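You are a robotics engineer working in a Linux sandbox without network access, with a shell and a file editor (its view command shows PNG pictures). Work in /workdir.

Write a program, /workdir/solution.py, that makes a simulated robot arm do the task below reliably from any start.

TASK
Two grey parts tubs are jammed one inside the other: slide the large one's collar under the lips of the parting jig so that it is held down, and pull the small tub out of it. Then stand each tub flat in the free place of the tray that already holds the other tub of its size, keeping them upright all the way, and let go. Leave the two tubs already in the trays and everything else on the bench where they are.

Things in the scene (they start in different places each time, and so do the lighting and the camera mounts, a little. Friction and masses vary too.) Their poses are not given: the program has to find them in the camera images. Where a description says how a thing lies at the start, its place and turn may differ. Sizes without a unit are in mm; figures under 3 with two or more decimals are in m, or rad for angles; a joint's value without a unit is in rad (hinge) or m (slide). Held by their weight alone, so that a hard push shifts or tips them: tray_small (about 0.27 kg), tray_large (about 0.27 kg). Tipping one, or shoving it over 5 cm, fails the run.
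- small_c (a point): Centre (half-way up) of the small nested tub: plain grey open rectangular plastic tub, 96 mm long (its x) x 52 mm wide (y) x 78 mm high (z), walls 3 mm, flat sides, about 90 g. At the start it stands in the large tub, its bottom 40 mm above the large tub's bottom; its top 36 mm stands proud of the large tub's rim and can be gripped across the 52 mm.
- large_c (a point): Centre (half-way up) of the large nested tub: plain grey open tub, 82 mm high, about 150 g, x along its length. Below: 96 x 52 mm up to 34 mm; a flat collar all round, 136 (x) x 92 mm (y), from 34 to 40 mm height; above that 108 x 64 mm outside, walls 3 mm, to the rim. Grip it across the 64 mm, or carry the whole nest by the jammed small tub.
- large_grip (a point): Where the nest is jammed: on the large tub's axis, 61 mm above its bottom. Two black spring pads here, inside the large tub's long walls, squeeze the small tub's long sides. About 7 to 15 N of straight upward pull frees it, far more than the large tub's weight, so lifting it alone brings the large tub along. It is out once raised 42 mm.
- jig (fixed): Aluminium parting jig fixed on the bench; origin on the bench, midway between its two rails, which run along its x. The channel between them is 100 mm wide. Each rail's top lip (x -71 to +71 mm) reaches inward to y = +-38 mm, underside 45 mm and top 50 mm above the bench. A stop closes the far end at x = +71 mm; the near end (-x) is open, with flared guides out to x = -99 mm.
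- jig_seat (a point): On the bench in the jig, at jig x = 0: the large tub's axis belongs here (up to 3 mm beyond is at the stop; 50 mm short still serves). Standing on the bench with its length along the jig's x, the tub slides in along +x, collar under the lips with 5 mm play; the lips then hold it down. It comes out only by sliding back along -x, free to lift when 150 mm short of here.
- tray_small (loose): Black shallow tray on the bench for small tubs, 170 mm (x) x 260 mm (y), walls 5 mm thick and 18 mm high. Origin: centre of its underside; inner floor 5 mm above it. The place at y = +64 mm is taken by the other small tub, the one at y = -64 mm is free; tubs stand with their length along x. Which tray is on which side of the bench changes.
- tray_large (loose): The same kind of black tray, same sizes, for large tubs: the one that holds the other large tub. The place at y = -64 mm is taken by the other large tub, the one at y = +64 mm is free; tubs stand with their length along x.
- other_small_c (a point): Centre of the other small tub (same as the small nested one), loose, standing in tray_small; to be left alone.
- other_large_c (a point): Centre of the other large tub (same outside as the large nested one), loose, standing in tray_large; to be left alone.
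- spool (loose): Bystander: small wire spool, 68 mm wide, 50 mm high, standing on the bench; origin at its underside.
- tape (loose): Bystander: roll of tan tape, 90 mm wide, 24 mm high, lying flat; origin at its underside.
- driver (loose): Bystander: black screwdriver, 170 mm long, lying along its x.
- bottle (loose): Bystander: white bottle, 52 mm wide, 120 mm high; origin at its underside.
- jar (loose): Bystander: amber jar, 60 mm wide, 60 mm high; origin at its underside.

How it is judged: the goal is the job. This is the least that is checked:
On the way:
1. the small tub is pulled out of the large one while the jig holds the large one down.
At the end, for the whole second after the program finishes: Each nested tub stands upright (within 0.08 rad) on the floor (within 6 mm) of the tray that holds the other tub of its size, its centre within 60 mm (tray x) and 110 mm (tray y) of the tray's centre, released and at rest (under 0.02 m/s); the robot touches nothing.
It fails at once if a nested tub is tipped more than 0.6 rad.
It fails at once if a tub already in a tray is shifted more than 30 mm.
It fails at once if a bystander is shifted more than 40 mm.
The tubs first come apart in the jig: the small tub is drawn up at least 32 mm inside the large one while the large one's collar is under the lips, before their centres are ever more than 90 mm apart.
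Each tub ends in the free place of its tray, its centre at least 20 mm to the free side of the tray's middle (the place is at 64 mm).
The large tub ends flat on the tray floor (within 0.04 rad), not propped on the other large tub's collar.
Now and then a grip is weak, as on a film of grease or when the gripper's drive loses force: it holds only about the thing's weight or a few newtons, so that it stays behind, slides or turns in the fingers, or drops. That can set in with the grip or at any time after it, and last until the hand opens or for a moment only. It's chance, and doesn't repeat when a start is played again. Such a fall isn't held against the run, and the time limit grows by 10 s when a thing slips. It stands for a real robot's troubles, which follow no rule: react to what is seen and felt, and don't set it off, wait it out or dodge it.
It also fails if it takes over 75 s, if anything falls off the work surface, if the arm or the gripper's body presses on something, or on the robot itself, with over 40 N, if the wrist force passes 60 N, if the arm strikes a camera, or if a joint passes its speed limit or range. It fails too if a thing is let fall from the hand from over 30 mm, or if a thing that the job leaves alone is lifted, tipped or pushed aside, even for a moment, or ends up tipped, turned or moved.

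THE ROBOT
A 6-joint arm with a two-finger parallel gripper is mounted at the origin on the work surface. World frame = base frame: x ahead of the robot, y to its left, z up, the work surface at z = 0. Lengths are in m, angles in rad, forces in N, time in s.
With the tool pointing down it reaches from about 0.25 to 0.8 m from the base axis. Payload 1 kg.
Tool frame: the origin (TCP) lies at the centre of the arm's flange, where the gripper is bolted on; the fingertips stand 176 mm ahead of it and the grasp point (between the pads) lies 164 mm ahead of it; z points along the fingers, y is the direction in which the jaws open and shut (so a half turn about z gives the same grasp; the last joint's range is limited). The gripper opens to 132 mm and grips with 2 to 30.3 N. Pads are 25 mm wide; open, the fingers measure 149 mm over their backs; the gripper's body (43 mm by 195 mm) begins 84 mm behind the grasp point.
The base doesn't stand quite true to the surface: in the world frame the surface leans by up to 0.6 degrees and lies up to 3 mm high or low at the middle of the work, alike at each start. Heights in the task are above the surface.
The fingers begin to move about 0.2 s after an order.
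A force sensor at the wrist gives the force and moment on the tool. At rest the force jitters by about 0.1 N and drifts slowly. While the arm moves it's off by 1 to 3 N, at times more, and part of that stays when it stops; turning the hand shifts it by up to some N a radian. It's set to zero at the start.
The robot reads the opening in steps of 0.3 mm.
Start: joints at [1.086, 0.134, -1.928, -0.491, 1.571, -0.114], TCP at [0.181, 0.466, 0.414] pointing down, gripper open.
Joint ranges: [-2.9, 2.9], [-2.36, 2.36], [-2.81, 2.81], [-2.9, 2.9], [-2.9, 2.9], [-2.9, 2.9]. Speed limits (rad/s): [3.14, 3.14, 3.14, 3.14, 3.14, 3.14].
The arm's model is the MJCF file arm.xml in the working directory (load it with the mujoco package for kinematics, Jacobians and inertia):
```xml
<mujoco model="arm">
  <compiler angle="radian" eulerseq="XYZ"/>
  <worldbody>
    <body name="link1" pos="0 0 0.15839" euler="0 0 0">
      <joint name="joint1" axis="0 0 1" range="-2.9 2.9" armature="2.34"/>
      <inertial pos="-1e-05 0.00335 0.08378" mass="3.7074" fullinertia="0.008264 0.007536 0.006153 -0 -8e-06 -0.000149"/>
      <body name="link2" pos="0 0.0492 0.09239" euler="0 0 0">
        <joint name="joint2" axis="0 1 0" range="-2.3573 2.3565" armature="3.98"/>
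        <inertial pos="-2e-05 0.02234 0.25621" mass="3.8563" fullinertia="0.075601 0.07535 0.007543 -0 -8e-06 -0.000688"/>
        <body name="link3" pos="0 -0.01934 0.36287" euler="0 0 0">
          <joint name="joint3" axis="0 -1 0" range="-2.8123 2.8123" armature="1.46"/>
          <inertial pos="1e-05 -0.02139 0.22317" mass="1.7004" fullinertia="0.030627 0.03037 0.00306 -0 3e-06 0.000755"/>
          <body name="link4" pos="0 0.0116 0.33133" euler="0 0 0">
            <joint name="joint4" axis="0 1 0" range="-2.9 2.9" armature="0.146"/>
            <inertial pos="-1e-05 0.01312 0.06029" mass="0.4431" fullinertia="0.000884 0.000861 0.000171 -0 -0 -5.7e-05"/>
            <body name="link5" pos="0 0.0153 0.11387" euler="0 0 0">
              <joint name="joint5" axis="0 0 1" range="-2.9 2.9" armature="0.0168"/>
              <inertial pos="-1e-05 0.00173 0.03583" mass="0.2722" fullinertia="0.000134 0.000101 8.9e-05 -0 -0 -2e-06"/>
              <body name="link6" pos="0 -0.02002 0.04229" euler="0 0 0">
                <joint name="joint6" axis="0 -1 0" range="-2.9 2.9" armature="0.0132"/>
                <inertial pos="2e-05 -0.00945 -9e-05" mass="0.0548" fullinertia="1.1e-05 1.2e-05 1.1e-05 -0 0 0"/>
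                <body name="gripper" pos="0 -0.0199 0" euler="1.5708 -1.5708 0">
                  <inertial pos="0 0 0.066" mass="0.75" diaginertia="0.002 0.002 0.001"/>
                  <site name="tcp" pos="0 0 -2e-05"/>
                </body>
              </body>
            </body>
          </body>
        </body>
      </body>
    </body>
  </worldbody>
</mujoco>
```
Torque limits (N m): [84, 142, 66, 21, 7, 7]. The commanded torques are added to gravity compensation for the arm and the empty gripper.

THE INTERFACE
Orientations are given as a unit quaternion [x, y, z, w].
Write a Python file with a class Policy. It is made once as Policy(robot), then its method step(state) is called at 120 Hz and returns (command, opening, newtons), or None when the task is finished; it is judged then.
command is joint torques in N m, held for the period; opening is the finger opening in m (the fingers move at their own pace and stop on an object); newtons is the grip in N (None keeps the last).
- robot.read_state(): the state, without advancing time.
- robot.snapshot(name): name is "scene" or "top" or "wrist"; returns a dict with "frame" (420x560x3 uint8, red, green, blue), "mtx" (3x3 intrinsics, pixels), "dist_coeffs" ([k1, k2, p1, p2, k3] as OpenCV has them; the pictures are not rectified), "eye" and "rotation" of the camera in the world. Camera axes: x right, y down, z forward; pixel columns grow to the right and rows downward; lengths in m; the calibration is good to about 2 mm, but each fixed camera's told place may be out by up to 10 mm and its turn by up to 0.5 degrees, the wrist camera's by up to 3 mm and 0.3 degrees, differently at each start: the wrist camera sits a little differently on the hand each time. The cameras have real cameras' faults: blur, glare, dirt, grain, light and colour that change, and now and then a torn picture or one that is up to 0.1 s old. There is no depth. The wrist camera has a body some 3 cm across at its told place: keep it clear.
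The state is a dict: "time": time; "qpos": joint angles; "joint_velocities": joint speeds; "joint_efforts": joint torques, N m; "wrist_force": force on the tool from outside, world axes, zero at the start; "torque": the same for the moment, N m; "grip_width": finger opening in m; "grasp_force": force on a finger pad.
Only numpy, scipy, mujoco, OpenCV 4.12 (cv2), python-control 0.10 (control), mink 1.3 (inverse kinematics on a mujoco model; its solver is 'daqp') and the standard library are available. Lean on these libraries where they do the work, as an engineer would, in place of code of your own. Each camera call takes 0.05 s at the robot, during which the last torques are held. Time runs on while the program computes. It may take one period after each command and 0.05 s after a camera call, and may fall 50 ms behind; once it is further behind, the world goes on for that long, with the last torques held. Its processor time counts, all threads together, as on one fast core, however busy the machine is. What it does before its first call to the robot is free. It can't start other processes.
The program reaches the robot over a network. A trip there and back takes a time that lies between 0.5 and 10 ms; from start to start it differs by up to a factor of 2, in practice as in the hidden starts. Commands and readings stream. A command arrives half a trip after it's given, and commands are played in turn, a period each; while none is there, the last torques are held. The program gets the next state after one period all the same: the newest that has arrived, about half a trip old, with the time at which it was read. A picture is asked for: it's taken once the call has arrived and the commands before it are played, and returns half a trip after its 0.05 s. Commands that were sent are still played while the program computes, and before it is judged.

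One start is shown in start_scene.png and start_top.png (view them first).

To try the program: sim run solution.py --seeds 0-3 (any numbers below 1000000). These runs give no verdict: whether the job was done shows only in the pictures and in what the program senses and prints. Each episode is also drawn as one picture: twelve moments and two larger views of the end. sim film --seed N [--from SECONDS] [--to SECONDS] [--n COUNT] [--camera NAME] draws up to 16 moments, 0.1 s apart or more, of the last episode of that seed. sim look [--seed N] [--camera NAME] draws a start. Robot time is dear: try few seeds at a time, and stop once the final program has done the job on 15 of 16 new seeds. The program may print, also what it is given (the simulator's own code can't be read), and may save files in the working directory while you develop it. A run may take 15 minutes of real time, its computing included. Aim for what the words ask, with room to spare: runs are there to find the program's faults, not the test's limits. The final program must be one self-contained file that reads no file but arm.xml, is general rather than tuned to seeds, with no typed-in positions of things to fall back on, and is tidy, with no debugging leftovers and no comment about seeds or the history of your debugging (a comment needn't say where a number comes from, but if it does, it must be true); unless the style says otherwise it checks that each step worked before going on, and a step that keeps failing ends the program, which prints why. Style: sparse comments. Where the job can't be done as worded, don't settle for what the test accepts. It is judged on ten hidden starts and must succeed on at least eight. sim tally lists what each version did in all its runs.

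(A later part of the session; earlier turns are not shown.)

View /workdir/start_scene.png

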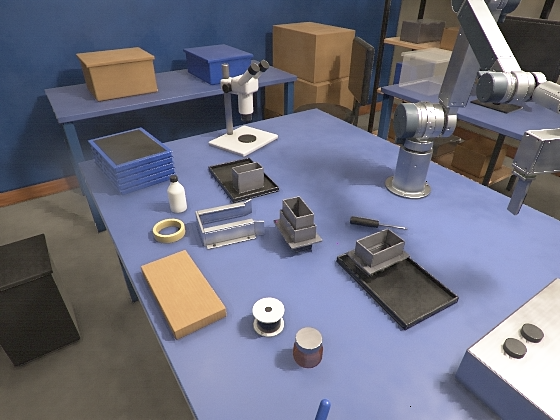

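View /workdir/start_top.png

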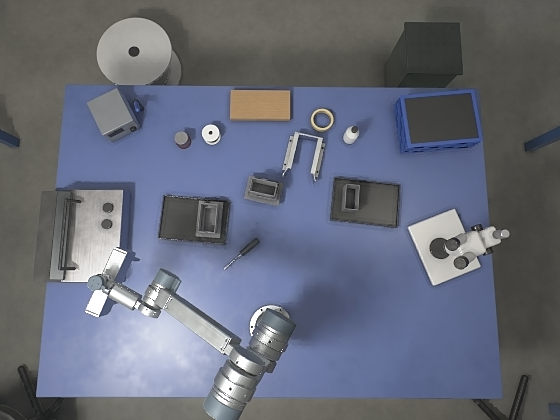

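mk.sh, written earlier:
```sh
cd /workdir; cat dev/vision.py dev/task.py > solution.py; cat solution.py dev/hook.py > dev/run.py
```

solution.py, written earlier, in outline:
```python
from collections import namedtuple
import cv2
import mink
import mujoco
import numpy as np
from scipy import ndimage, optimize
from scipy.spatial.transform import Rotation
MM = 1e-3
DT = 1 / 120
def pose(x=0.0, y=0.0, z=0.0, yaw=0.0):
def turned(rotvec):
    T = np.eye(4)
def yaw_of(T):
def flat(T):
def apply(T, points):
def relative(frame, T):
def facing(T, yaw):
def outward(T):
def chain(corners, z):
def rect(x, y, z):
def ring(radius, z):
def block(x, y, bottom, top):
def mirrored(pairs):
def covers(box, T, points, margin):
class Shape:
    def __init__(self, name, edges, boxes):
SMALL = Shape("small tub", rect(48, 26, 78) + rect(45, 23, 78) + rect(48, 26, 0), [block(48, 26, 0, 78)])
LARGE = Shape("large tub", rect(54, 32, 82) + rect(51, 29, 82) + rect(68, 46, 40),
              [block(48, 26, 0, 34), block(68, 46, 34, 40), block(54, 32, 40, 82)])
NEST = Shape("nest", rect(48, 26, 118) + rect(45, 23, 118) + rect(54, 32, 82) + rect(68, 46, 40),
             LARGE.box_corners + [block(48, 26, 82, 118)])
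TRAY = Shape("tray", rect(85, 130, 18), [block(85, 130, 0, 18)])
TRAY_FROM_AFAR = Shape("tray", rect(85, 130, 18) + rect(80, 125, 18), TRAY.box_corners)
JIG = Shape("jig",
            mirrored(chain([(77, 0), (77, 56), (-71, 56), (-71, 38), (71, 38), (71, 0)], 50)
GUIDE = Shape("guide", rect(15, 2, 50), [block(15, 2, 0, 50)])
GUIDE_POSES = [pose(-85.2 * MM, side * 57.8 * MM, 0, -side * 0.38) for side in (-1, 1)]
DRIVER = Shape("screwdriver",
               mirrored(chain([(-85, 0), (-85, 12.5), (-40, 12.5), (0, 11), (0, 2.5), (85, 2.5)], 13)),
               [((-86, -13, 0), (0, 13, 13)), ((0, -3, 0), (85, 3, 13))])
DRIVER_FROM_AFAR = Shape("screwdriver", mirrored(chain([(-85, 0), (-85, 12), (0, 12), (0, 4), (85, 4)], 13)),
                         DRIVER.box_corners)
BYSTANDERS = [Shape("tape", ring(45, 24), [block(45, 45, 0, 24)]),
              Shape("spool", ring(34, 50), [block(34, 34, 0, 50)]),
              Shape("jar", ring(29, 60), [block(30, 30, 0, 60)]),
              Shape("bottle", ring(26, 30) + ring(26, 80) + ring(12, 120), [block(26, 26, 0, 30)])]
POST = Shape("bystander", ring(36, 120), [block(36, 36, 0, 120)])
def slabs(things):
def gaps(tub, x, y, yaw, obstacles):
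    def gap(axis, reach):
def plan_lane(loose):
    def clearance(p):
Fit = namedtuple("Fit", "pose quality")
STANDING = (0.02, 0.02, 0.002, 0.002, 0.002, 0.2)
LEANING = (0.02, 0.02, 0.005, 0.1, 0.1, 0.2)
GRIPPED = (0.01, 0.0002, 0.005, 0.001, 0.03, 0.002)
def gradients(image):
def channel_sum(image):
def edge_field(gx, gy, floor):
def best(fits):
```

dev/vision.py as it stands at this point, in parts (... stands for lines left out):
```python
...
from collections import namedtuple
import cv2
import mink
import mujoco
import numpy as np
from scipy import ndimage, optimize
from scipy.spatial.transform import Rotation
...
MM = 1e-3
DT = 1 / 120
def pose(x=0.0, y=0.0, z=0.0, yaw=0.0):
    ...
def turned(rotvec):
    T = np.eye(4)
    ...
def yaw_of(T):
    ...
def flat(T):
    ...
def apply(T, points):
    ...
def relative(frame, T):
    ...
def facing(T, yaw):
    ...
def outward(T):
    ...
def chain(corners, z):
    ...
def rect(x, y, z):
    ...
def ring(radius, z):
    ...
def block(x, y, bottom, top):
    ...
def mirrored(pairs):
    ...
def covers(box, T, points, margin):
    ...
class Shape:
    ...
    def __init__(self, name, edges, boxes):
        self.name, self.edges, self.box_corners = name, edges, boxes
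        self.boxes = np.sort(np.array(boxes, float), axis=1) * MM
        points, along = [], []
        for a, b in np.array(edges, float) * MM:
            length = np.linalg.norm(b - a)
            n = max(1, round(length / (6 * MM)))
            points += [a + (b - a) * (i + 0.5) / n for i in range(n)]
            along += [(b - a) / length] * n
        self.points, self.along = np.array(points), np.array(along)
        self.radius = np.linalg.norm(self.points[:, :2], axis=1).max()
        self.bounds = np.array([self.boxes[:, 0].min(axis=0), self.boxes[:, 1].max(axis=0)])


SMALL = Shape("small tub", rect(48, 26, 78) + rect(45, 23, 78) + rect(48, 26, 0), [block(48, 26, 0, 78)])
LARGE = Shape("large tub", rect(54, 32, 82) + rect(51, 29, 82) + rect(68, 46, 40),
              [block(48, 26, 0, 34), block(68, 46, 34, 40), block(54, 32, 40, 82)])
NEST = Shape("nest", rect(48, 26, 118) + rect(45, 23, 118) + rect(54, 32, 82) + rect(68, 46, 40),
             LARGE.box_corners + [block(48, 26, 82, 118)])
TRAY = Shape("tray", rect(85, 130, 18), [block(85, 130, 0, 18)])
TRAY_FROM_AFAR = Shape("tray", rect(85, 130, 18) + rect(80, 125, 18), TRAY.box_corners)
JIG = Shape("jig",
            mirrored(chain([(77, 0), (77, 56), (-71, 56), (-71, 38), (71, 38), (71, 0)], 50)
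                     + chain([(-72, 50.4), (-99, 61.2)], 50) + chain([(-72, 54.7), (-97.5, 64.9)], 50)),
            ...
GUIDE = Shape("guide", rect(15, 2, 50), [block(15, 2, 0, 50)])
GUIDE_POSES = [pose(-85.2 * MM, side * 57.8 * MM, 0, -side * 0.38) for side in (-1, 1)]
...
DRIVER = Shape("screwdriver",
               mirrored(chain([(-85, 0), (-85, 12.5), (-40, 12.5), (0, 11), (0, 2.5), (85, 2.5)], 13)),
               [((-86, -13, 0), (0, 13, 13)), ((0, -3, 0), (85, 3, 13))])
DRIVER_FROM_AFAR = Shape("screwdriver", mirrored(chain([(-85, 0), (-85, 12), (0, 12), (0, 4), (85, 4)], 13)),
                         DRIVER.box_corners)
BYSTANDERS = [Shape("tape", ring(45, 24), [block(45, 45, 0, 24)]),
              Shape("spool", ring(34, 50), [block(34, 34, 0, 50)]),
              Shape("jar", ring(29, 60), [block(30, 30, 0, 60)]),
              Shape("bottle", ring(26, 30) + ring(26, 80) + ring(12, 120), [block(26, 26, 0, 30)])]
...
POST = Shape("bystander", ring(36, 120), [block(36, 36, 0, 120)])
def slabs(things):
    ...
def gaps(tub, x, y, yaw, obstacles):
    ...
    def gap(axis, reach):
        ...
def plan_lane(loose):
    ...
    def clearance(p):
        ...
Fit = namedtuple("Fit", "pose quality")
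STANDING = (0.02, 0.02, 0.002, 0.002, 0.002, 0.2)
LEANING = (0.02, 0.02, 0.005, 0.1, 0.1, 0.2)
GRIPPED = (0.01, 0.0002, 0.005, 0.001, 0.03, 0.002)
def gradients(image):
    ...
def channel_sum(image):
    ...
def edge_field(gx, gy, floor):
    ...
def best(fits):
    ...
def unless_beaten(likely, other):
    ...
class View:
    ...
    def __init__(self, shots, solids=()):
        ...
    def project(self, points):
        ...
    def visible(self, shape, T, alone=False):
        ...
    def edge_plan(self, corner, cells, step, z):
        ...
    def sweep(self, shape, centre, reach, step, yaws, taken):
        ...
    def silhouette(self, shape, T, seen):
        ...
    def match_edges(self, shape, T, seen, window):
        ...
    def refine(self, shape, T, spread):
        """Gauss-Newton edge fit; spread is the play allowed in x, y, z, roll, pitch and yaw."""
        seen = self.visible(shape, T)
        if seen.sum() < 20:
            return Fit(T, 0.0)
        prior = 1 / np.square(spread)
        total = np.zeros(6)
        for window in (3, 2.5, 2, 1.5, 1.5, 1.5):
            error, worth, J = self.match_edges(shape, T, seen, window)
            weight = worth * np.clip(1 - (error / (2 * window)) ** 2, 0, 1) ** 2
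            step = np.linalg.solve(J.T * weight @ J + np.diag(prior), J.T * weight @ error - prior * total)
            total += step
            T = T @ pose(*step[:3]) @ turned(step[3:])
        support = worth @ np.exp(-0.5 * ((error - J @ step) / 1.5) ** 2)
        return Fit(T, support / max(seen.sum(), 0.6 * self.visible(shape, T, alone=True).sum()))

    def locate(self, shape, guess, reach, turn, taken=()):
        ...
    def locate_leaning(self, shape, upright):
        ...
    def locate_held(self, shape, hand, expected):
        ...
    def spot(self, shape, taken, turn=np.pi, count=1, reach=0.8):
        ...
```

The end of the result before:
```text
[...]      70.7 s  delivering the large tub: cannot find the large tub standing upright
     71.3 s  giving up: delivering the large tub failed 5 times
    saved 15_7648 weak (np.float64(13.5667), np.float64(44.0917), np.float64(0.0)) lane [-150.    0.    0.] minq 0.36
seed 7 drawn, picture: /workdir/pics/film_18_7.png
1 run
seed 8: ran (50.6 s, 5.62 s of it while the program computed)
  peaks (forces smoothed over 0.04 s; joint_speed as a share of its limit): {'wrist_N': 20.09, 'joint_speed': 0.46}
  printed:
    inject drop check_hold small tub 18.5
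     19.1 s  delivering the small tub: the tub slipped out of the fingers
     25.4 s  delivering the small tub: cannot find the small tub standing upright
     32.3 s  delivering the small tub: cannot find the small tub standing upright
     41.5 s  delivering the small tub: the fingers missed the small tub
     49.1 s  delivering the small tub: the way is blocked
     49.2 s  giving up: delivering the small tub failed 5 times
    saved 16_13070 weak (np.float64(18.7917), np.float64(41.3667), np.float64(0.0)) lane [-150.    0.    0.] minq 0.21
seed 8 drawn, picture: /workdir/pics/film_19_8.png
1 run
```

```bash
cd /workdir; python dev/an.py 14_ 10 50; cp m0.png a0.png;  python dev/an.py 15_ 11 51; cp m0.png a1.png; cp m.png a.png; python dev/an.py 16_ 16 42
```

View /workdir/a0.png

View /workdir/a1.png

View /workdir/a.png

View /workdir/m0.png

```text
 11.1 nest       q=0.74 n=1 [ 444.6   25.7   -0.1 -923.8] hand [   0.2   -0.2 -101.8    4.1] tilt [2.8 0.3]
 12.9 nest       q=0.65 n=1 [ 490.2 -119.8   39.5 -164.7] hand [   0.8   -0.1 -102.2    3.8] tilt [6.3 0.5]
 14.7 nest       q=0.66 n=1 [ 490.1 -120.1    0.5 -164.5] hand [   0.7   -0.1 -102.3    3.2] tilt [7.3 0.3]
 16.9 nest       q=0.65 n=1 [ 611.  -140.1   12.6 -162.3] hand [-23.6  -0.  -91.9   3.9] tilt [-267.9    1.2]
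 19.1 nest       q=0.62 n=2 [ 634.3 -143.6    3.8 -141. ] hand [  68.9   15.  -186.    21.5] tilt [ 1.2 -0.9]
 21.4 nest       q=0.59 n=1 [ 635.3 -144.1    1.1 -163.7] hand [   0.9   -0.2 -101.9    3.2] tilt [10.8  0.1]
 22.1 nest       q=0.67 n=1 [ 610.5 -139.8   12.4 -163.2] hand [-23.7  -0.1 -91.5   3.7] tilt [-268.7    1.2]
 24.3 nest       q=0.71 n=2 [ 634.7 -141.9    2.1 -162.5] hand [  69.4   16.4 -187.7    1.2] tilt [2.6 4.8]
 26.6 nest       q=0.60 n=1 [ 634.9 -144.     1.2 -162.9] hand [   0.5   -0.2 -101.7    4.1] tilt [9.8 0. ]
 27.4 nest       q=0.67 n=1 [ 611.8 -140.    11.6 -162. ] hand [-22.6  -0.1 -92.1   4.9] tilt [-254.8    1.6]
 29.6 nest       q=0.60 n=2 [ 632.2 -146.6   -4.3 -164.3] hand [  66.2   11.5 -194.    -1.8] tilt [1.5 1.6]
 31.9 nest       q=0.60 n=1 [ 635.1 -144.1    0.9 -162.9] hand [   2.4   -0.2 -102.     4.1] tilt [11.2  0.2]
 32.6 nest       q=0.57 n=1 [ 634.6 -143.9    1.5 -163.5] hand [   2.4   -0.2 -102.1    3.5] tilt [10.3  0.6]
 37.9 small tub  q=0.68 n=1 [ 634.6 -143.3  100.1 -163. ] hand [ -0.2   0.1 -60.4   4.7] tilt [9.4 0.2]
 41.7 small tub  q=0.76 n=5 [524.4 118.2  -0.7 -88.5] hand [  63.   -37.1 -190.5   25.4] tilt [ -2.4 -14.5]
 46.1 small tub  q=0.75 n=1 [458.6 312.5  40.2 -86.2] hand [  0.3  -0.2 -61.9   4.3] tilt [8.  0.2]
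 48.9 small tub  q=0.82 n=1 [458.2 313.3   3.3 -85.5] hand [  44.6   15.7 -186.6    1.5] tilt [ 0.1 -0.1]
 12.8 nest       q=0.66 n=1 [451.1 -79.4  -0.5 336.7] hand [   0.1    0.3 -101.6   -0.9] tilt [-0.2 -3.4]
 14.6 nest       q=0.69 n=1 [ 466.5   87.1   38.7 -136. ] hand [  -2.6    0.4 -106.3    0.5] tilt [-56.4  -3.5]
 17.1 nest       q=0.67 n=1 [ 469.8   86.9    0.4 -137.1] hand [  -2.4    0.4 -106.4    1.4] tilt [-53.5  -3.5]
 19.3 nest       q=0.76 n=5 [ 471.9   86.7   -1.4 -134.1] hand [  47.1   15.1 -191.2    3.3] tilt [-2.8 -2.5]
 22.3 nest       q=0.64 n=1 [ 472.1   87.    -1.7 -134.6] hand [  -0.4    0.4 -102.5   -1.8] tilt [-2.3 -1.5]
 24.5 nest       q=0.59 n=1 [ 614.6   67.     0.7 -138.2] hand [  -0.7    0.5 -101.6   -1.3] tilt [-5.1 -1.7]
 29.9 small tub  q=0.71 n=1 [ 614.7   67.5  101.  -135.1] hand [  0.    0.8 -57.3   1.4] tilt [-2.6 -1. ]
 33.1 small tub  q=0.71 n=1 [ 566.  -410.3   36.   -64.2] hand [  0.5   0.8 -61.5   1.8] tilt [ 7.8 -1.3]
 35.8 small tub  q=0.81 n=5 [ 564.5 -412.8    7.7  -60.4] hand [  43.7   12.  -182.2    4.9] tilt [ -6.8 -40.2]
 38.0 large tub  q=0.84 n=1 [ 612.9   66.3   -0.6 -128.9] hand [  43.4   14.2 -190.8    7.5] tilt [1.2 0.1]
 40.1 large tub  q=0.68 n=1 [ 613.2   67.4    0.4 -135.7] hand [  0.    0.7 -68.4   1.1] tilt [-2.2 -0.5]
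 42.3 large tub  q=0.74 n=1 [ 469.1   86.8    0.9 -136.6] hand [ -0.1   0.7 -68.9   2.6] tilt [-4.5 -0.8]
 46.1 large tub  q=0.46 n=5 [ 357.8  278.4   24.6 -188.3] hand [  56.4   44.2 -165.5 -160.4] tilt [ 18.3 -49.8]
 50.8 large tub  q=0.36 n=2 [ 599.    50.    -1.2 2999.5] hand [  19.1    4.4 -191.3 3140.8] tilt [0.3 2.6]
 17.1 nest       q=0.61 n=1 [647.  -92.9   1.4 206.5] hand [   0.6    0.1 -102.4   -3.1] tilt [ 2.7 -8.1]
 18.6 small tub  q=0.70 n=1 [646.7 -92.2  99.3 207.4] hand [  0.4   0.7 -60.9  -2.4] tilt [-4.9 -8.4]
 20.9 small tub  q=0.29 n=5 [  540.   -117.6    22.4 -1176.4] hand [  -44.4   -33.1  -167.5 -1366. ] tilt [  -8.  -289.6]
 25.4 small tub  q=0.23 n=5 [709.8 367.4  -5.8 766.9] hand [  64.4    9.6 -196.  -257.4] tilt [219.2  56.9]
 27.8 small tub  q=0.28 n=5 [  538.4  -115.4    20.7 -1185. ] hand [  -45.7   -30.5  -169.2 -1377.4] tilt [ -56.8 -290.4]
 32.3 small tub  q=0.21 n=5 [694.  350.2   2.4 768.4] hand [  41.4   14.1 -187.8 -255.7] tilt [-165.1   40.6]
 34.6 small tub  q=0.28 n=5 [  538.3  -115.3    20.8 -1185.6] hand [  -45.7   -30.3  -169.1 -1378. ] tilt [ -60.6 -291. ]
 38.9 small tub  q=0.53 n=5 [377.2 426.    6.1  18.5] hand [   7.7   14.2 -183.9   15.9] tilt [-10.3  72.3]
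```

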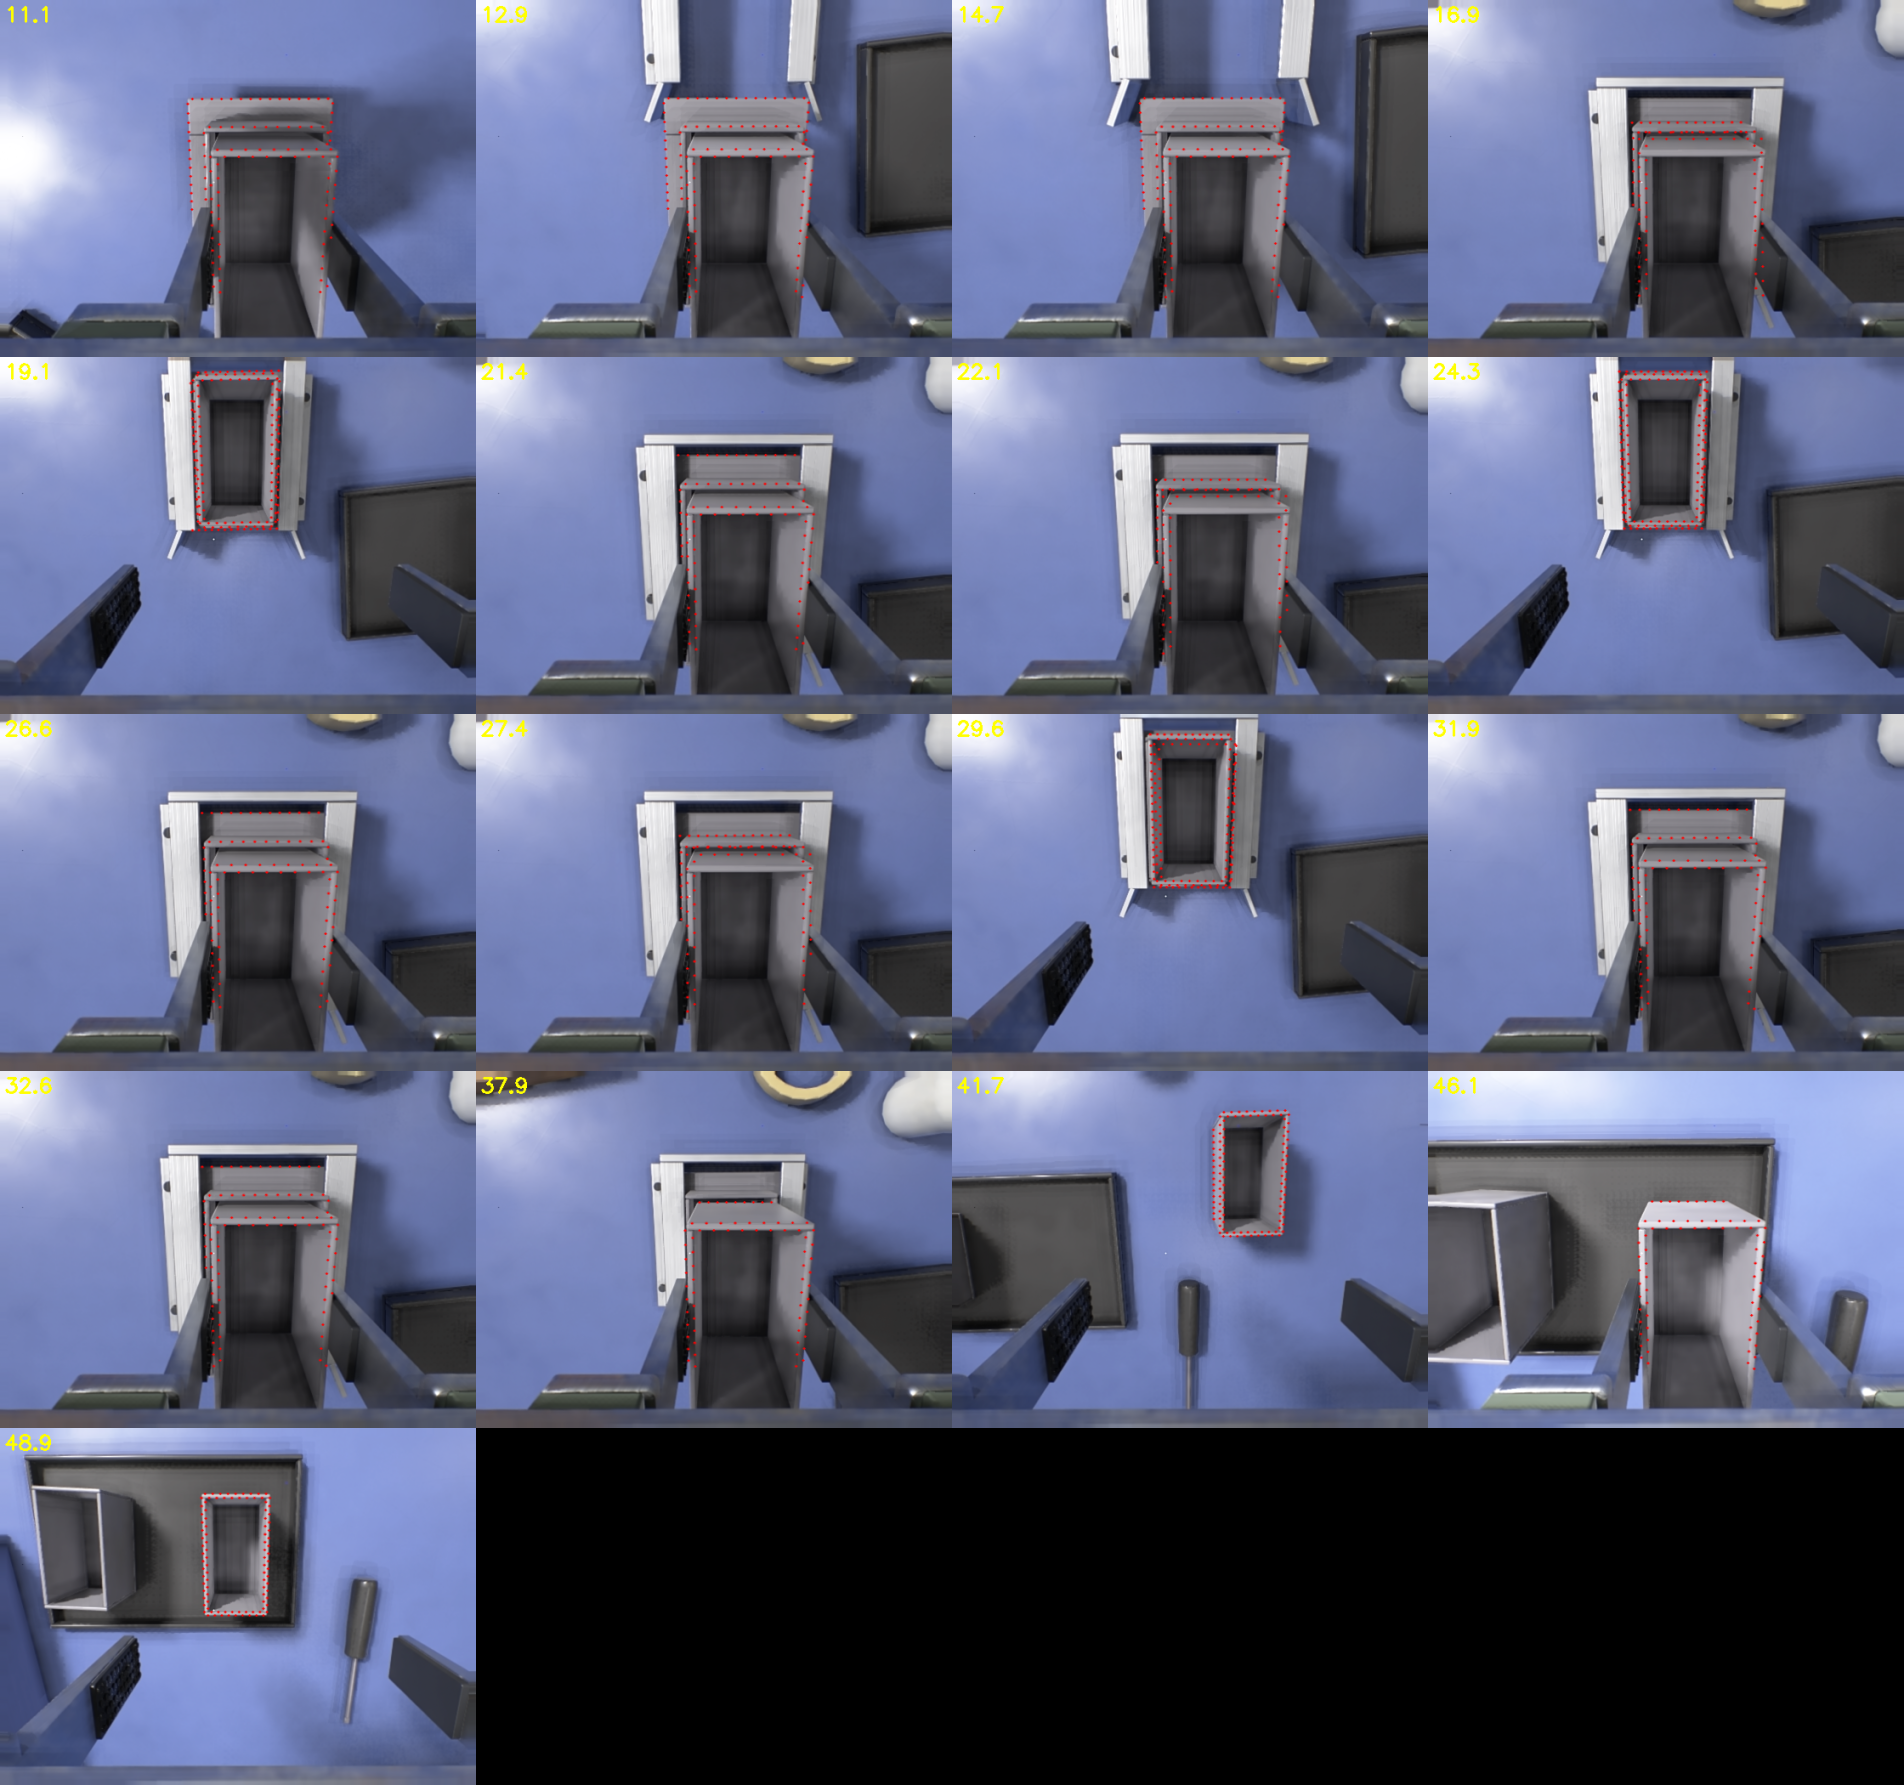

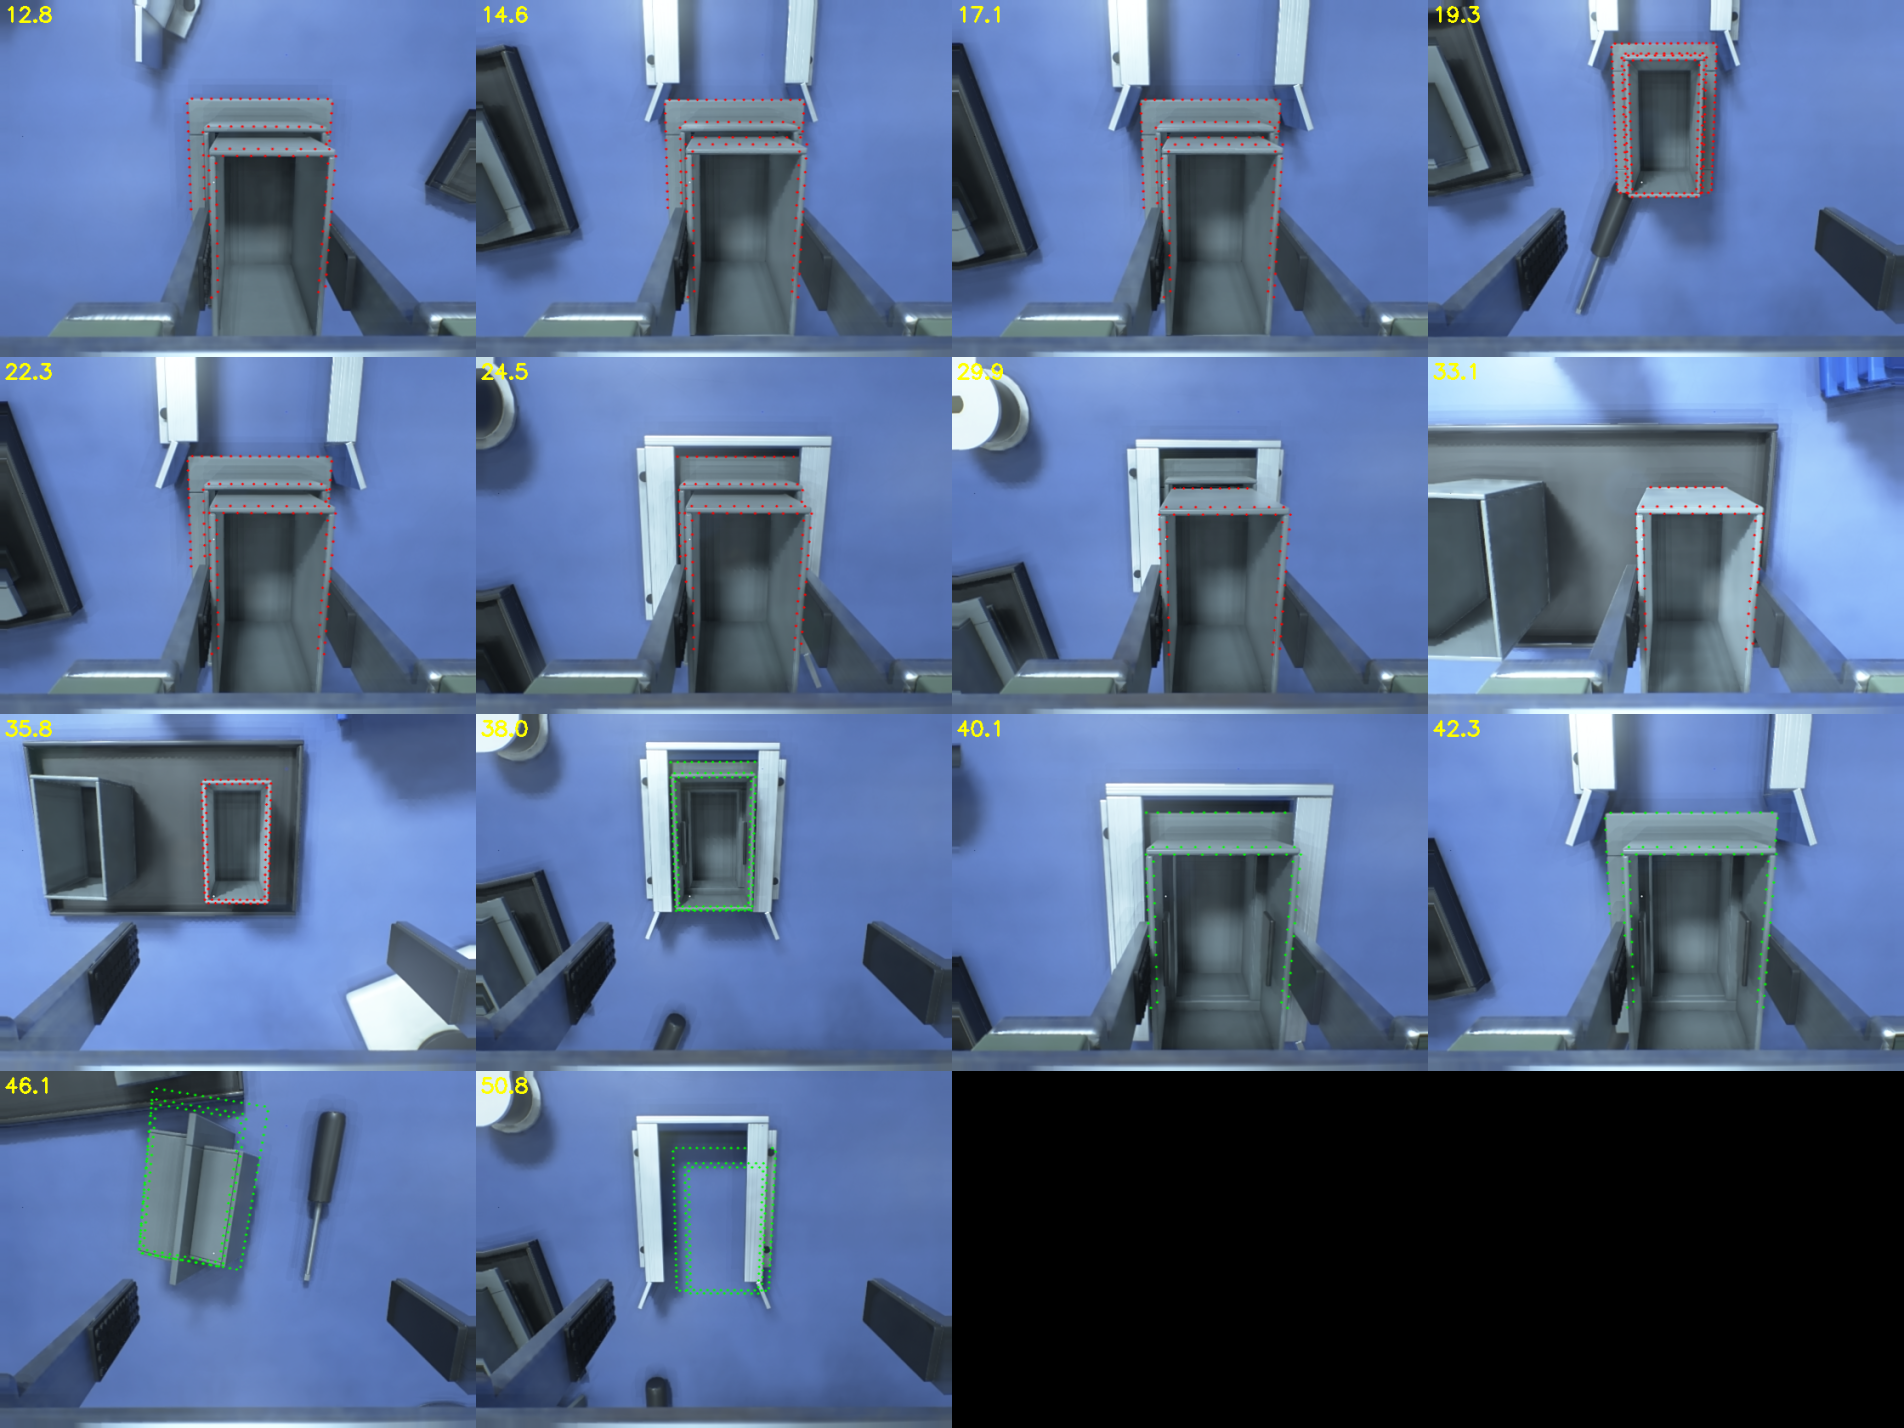

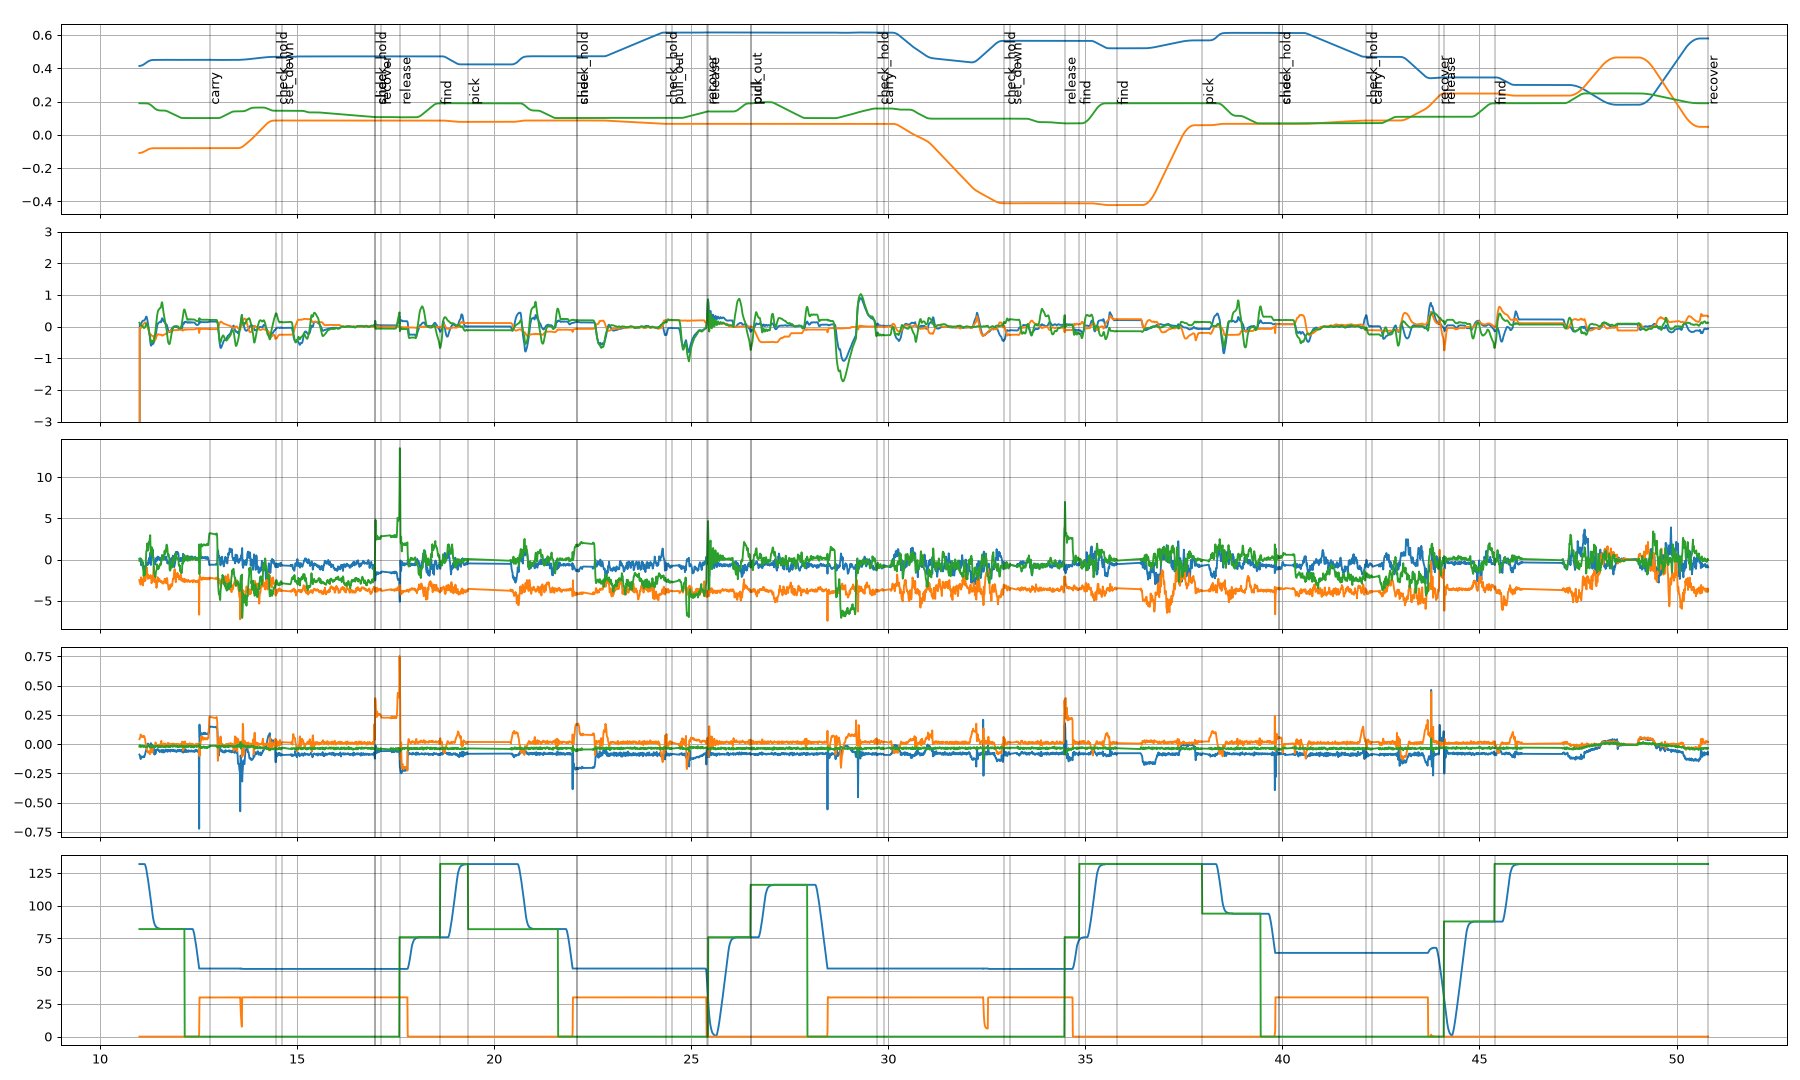

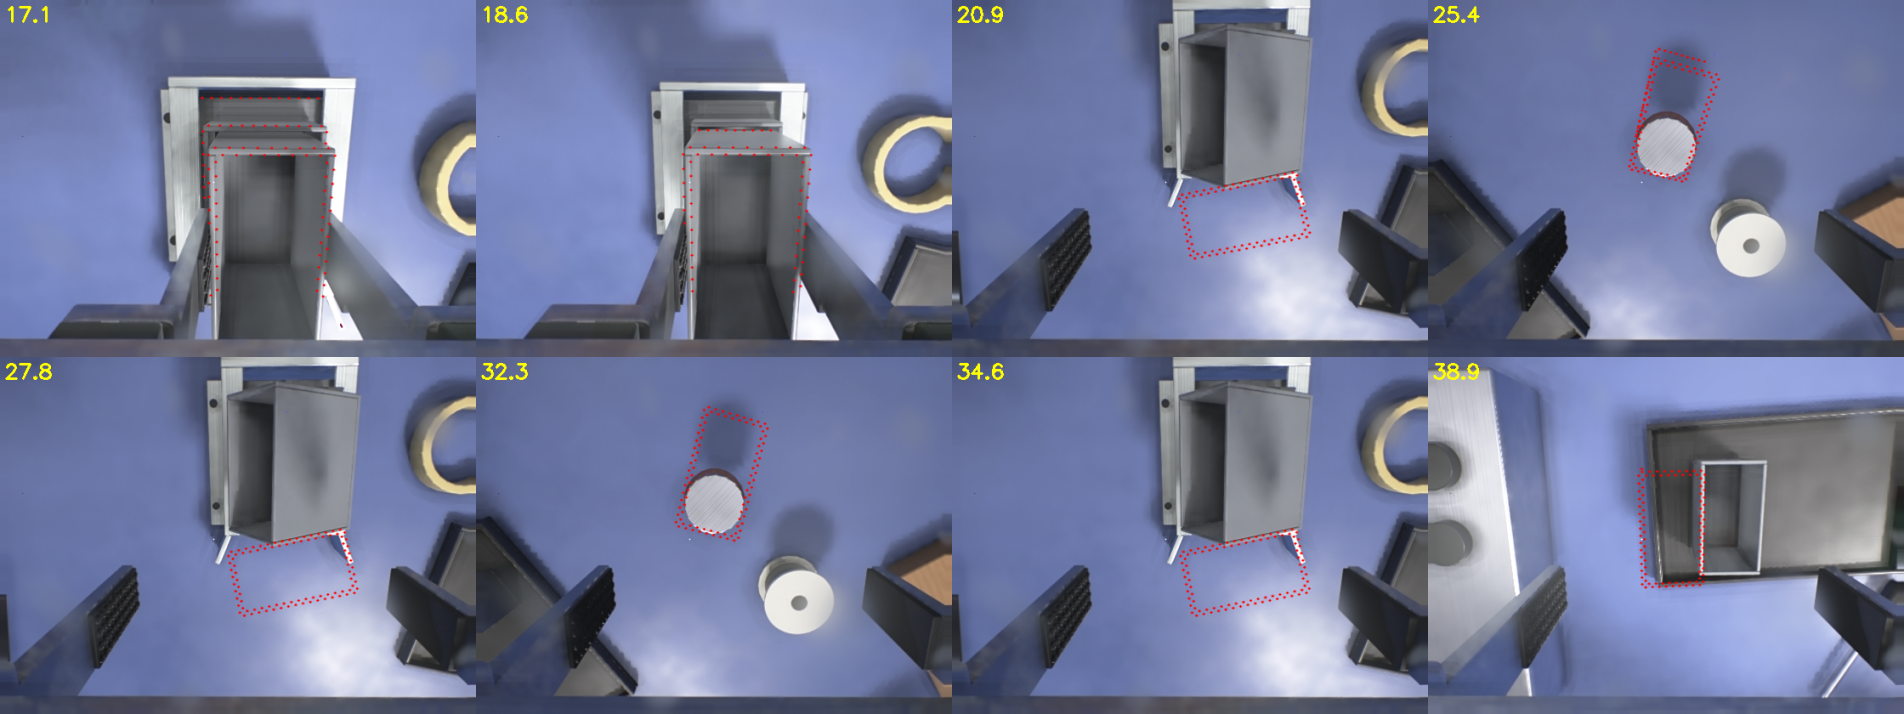

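```bash
cd /workdir; cat > dev/bench.py <<'E'
import sys,pickle,glob;sys.path.insert(0,'.')
import solution;sys.modules['program']=solution
from solution import *
from multiprocessing import Pool
np.set_printoptions(precision=2,suppress=True,linewidth=160)
S={s.name:s for s in(SMALL,LARGE,NEST,TRAY,JIG)}
def job(fn):
    L,V,EV=pickle.load(open(fn,'rb'));out=[];yb=None
    for r in V:
        if not r['fits']: continue
        n=r['fits'][0][0]
        if n not in('small tub','large tub','nest'): continue
        sh=S[n];H=r['hand'];k=r['fits'][0][3];w=np.interp(r['t'],L[:,0],L[:,15])
        v=View(r['shots'],r['solids'])
        if w<.07:
            if yb is None: yb=flat(relative(H,v.locate(sh,H@pose(z=-GRIP_HEIGHT[sh]),.006,.02).pose))
            E=pose(0,yb[1],-GRIP_HEIGHT[sh],yb[3]);st=v.refine(sh,H@E,GRIPPED);fits=[]
            o=v.refine
            def rec(*a): f=o(*a);fits.append(f);return f
            v.refine=rec;f=v.locate_held(sh,H,E)
            bad=[g for g in fits if np.linalg.norm((g.pose-st.pose)[:3,3])>.005]
            b=best(bad) if bad else Fit(st.pose,0)
            out.append(('held',n,fn[9:12],round(r['t'],1),round(st.quality,2),round(b.quality/st.quality,2),flat(relative(H,b.pose))[[0,2]]*1e3,round(b.pose[2,0],2),flat(relative(H,f.pose))[[0,2]]*1e3))
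        else:
            T=max(r['fits'],key=lambda f:f[5]);t=v.locate(sh,pose(*flat(T[4])),.01,.05)
            wide=v.locate(sh,pose(*T[4][:2,3],.002,yaw_of(T[4])),.08,np.pi/2,[(SMALL,T[4])])
            out.append(('stand',n,fn[9:12],round(r['t'],1),round(t.quality,2),round(v.locate_leaning(sh,wide).quality,2),round(wide.quality,2)))
    return out
R=sum(Pool(4).map(job,[f for f in sorted(glob.glob('dev/runs/*.pkl')) if f[9:11] not in('9_','10','16')]),[])
for n in('nest','small tub','large tub'):
    h=[r for r in R if r[:2]==('held',n)];print('HELD',n,len(h),'true q pct',np.percentile([r[4] for r in h],[0,10,50]),'ratio',np.percentile([r[5] for r in h],[50,90,100]))
    for r in sorted(h,key=lambda r:-r[5])[:5]:print('   ',*r[2:])
    h=[r for r in R if r[:2]==('stand',n)];print('STAND',n,len(h),'true',np.percentile([r[4] for r in h],[0,10,50]),'false lean',np.percentile([r[5] for r in h],[50,90,100]),'false',np.percentile([r[6] for r in h],[50,90,100]))
E
python dev/bench.py
python - <<'E'
s=open('/workdir/dev/vision.py').read()
open('/workdir/dev/vision0.py','w').write(s)
s=s.replace('rect(45, 23, 118) + rect(54, 32, 82) + rect(68, 46, 40),','rect(45, 23, 118) + rect(54, 32, 82) + rect(68, 46, 40),')
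s=s.replace('''        support = worth @ np.exp(-0.5 * ((error - J @ step) / 1.5) ** 2)
        return Fit(T, support / max(seen.sum(), 0.6 * self.visible(shape, T, alone=True).sum()))''','''        support = worth * np.exp(-0.5 * ((error - J @ step) / 1.5) ** 2)
        sides = [support[shape.side[seen] == side] for side in range(4)]
        weakest = min(side.mean() for side in sides if len(side) > 4)
        exposure = min(1, seen.sum() / (0.6 * self.visible(shape, T, alone=True).sum() + 1))
        return Fit(T, exposure * np.sqrt(support.mean() * weakest))''')
s=s.replace('''        self.radius =''','''        lengthwise = np.abs(self.along[:, 0]) > 0.5
        self.side = np.where(lengthwise, self.points[:, 1] > 0, 2 + (self.points[:, 0] > 0))
        self.radius =''')
open('/workdir/dev/vision.py','w').write(s)
E
sh dev/mk.sh; echo; python dev/bench.py
```

```text
HELD nest 58 true q pct [0.55 0.59 0.68] ratio [0.94 1.06 1.22]
    15_ 17.1 0.55 1.22 [  -2.42 -106.56] -0.05 [  -2.42 -106.56]
    15_ 14.6 0.57 1.21 [  -2.56 -106.42] -0.06 [  -2.56 -106.42]
    15_ 24.5 0.59 1.12 [  14.38 -102.16] 0.06 [  -0.65 -101.68]
    6_2 20.8 0.55 1.11 [ -20.19 -100.37] -0.16 [   0.54 -102.19]
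    14_ 27.4 0.59 1.08 [-22.04 -94.43] -0.18 [   0.49 -101.82]
STAND nest 36 true [0.59 0.62 0.69] false lean [0.29 0.4  0.48] false [0.26 0.35 0.39]
HELD small tub 32 true q pct [0.64 0.66 0.71] ratio [0.95 1.04 1.15]
    13_ 26.1 0.66 1.15 [-14.76 -54.09] -0.17 [-14.76 -54.09]
    5_2 21.6 0.66 1.1 [-14.12 -55.22] -0.18 [  0.29 -62.18]
    4_1 26.4 0.7 1.06 [-12.77 -57.01] -0.16 [ -0.02 -63.06]
    4_1 20.3 0.69 1.04 [-14.99 -55.14] -0.18 [ -0.22 -62.33]
    6_2 22.3 0.64 1.04 [  9.3  -61.41] 0.11 [ -0.04 -61.7 ]
STAND small tub 24 true [0.67 0.75 0.8 ] false lean [0.49 0.52 0.59] false [0.4  0.43 0.48]
HELD large tub 41 true q pct [0.17 0.64 0.71] ratio [0.89 1.01 1.89]
    11_ 41.7 0.17 1.89 [ 16.45 -54.78] 0.21 [ 16.45 -54.78]
    5_2 27.9 0.66 1.05 [ -0.25 -64.26] -0.0 [  0.34 -69.59]
    11_ 37.3 0.59 1.03 [  8.03 -70.29] 0.05 [  1.09 -69.69]
    12_ 53.2 0.66 1.02 [  6.8  -70.48] 0.04 [  0.03 -69.98]
    13_ 40.9 0.7 1.01 [ -0.31 -63.83] -0.01 [  0.17 -69.66]
STAND large tub 38 true [0.33 0.39 0.77] false lean [0.36 0.54 0.57] false [0.3  0.49 0.56]

HELD nest 58 true q pct [0.46 0.53 0.62] ratio [0.88 1.03 1.38]
    15_ 17.1 0.46 1.38 [  -0.46 -107.61] -0.0 [  -0.46 -107.61]
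    15_ 14.6 0.47 1.34 [  -2.56 -106.42] -0.06 [  -2.56 -106.42]
    15_ 24.5 0.56 1.13 [  14.38 -102.16] 0.06 [  -0.65 -101.68]
    12_ 11.6 0.63 1.07 [  -7.1  -101.68] -0.06 [   0.27 -102.17]
    3_1 14.3 0.61 1.05 [  -7.72 -100.3 ] -0.06 [   0.55 -102.21]
STAND nest 36 true [0.54 0.57 0.65] false lean [0.16 0.34 0.39] false [0.13 0.31 0.36]
HELD small tub 32 true q pct [0.55 0.59 0.67] ratio [0.89 1.06 1.18]
    7_2 26.8 0.62 1.18 [  0.41 -55.73] -0.0 [  0.41 -55.73]
    13_ 26.1 0.61 1.13 [  5.27 -62.64] 0.08 [  2.68 -61.89]
    5_2 21.6 0.59 1.11 [-14.12 -55.22] -0.18 [  0.29 -62.18]
    6_2 22.3 0.56 1.06 [  9.3  -61.41] 0.11 [ -0.04 -61.7 ]
    4_1 20.3 0.61 1.03 [-14.73 -56.06] -0.18 [ -0.22 -62.33]
STAND small tub 24 true [0.53 0.67 0.71] false lean [0.29 0.35 0.4 ] false [0.23 0.28 0.35]
HELD large tub 41 true q pct [0.17 0.58 0.68] ratio [0.84 0.96 1.81]
    11_ 41.7 0.17 1.81 [ 16.45 -54.78] 0.21 [ 16.45 -54.78]
    11_ 37.3 0.54 1.04 [  8.03 -70.29] 0.05 [  1.09 -69.69]
    12_ 53.2 0.64 1.02 [ 12.11 -70.05] -0.02 [  0.03 -69.98]
    12_ 48.4 0.66 1.0 [ 11.6  -69.91] -0.03 [  0.59 -69.92]
    3_1 33.9 0.71 0.96 [ 12.51 -73.77] -0.02 [  1.32 -74.46]
STAND large tub 38 true [0.16 0.17 0.72] false lean [0.24 0.46 0.49] false [0.19 0.4  0.42]
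```

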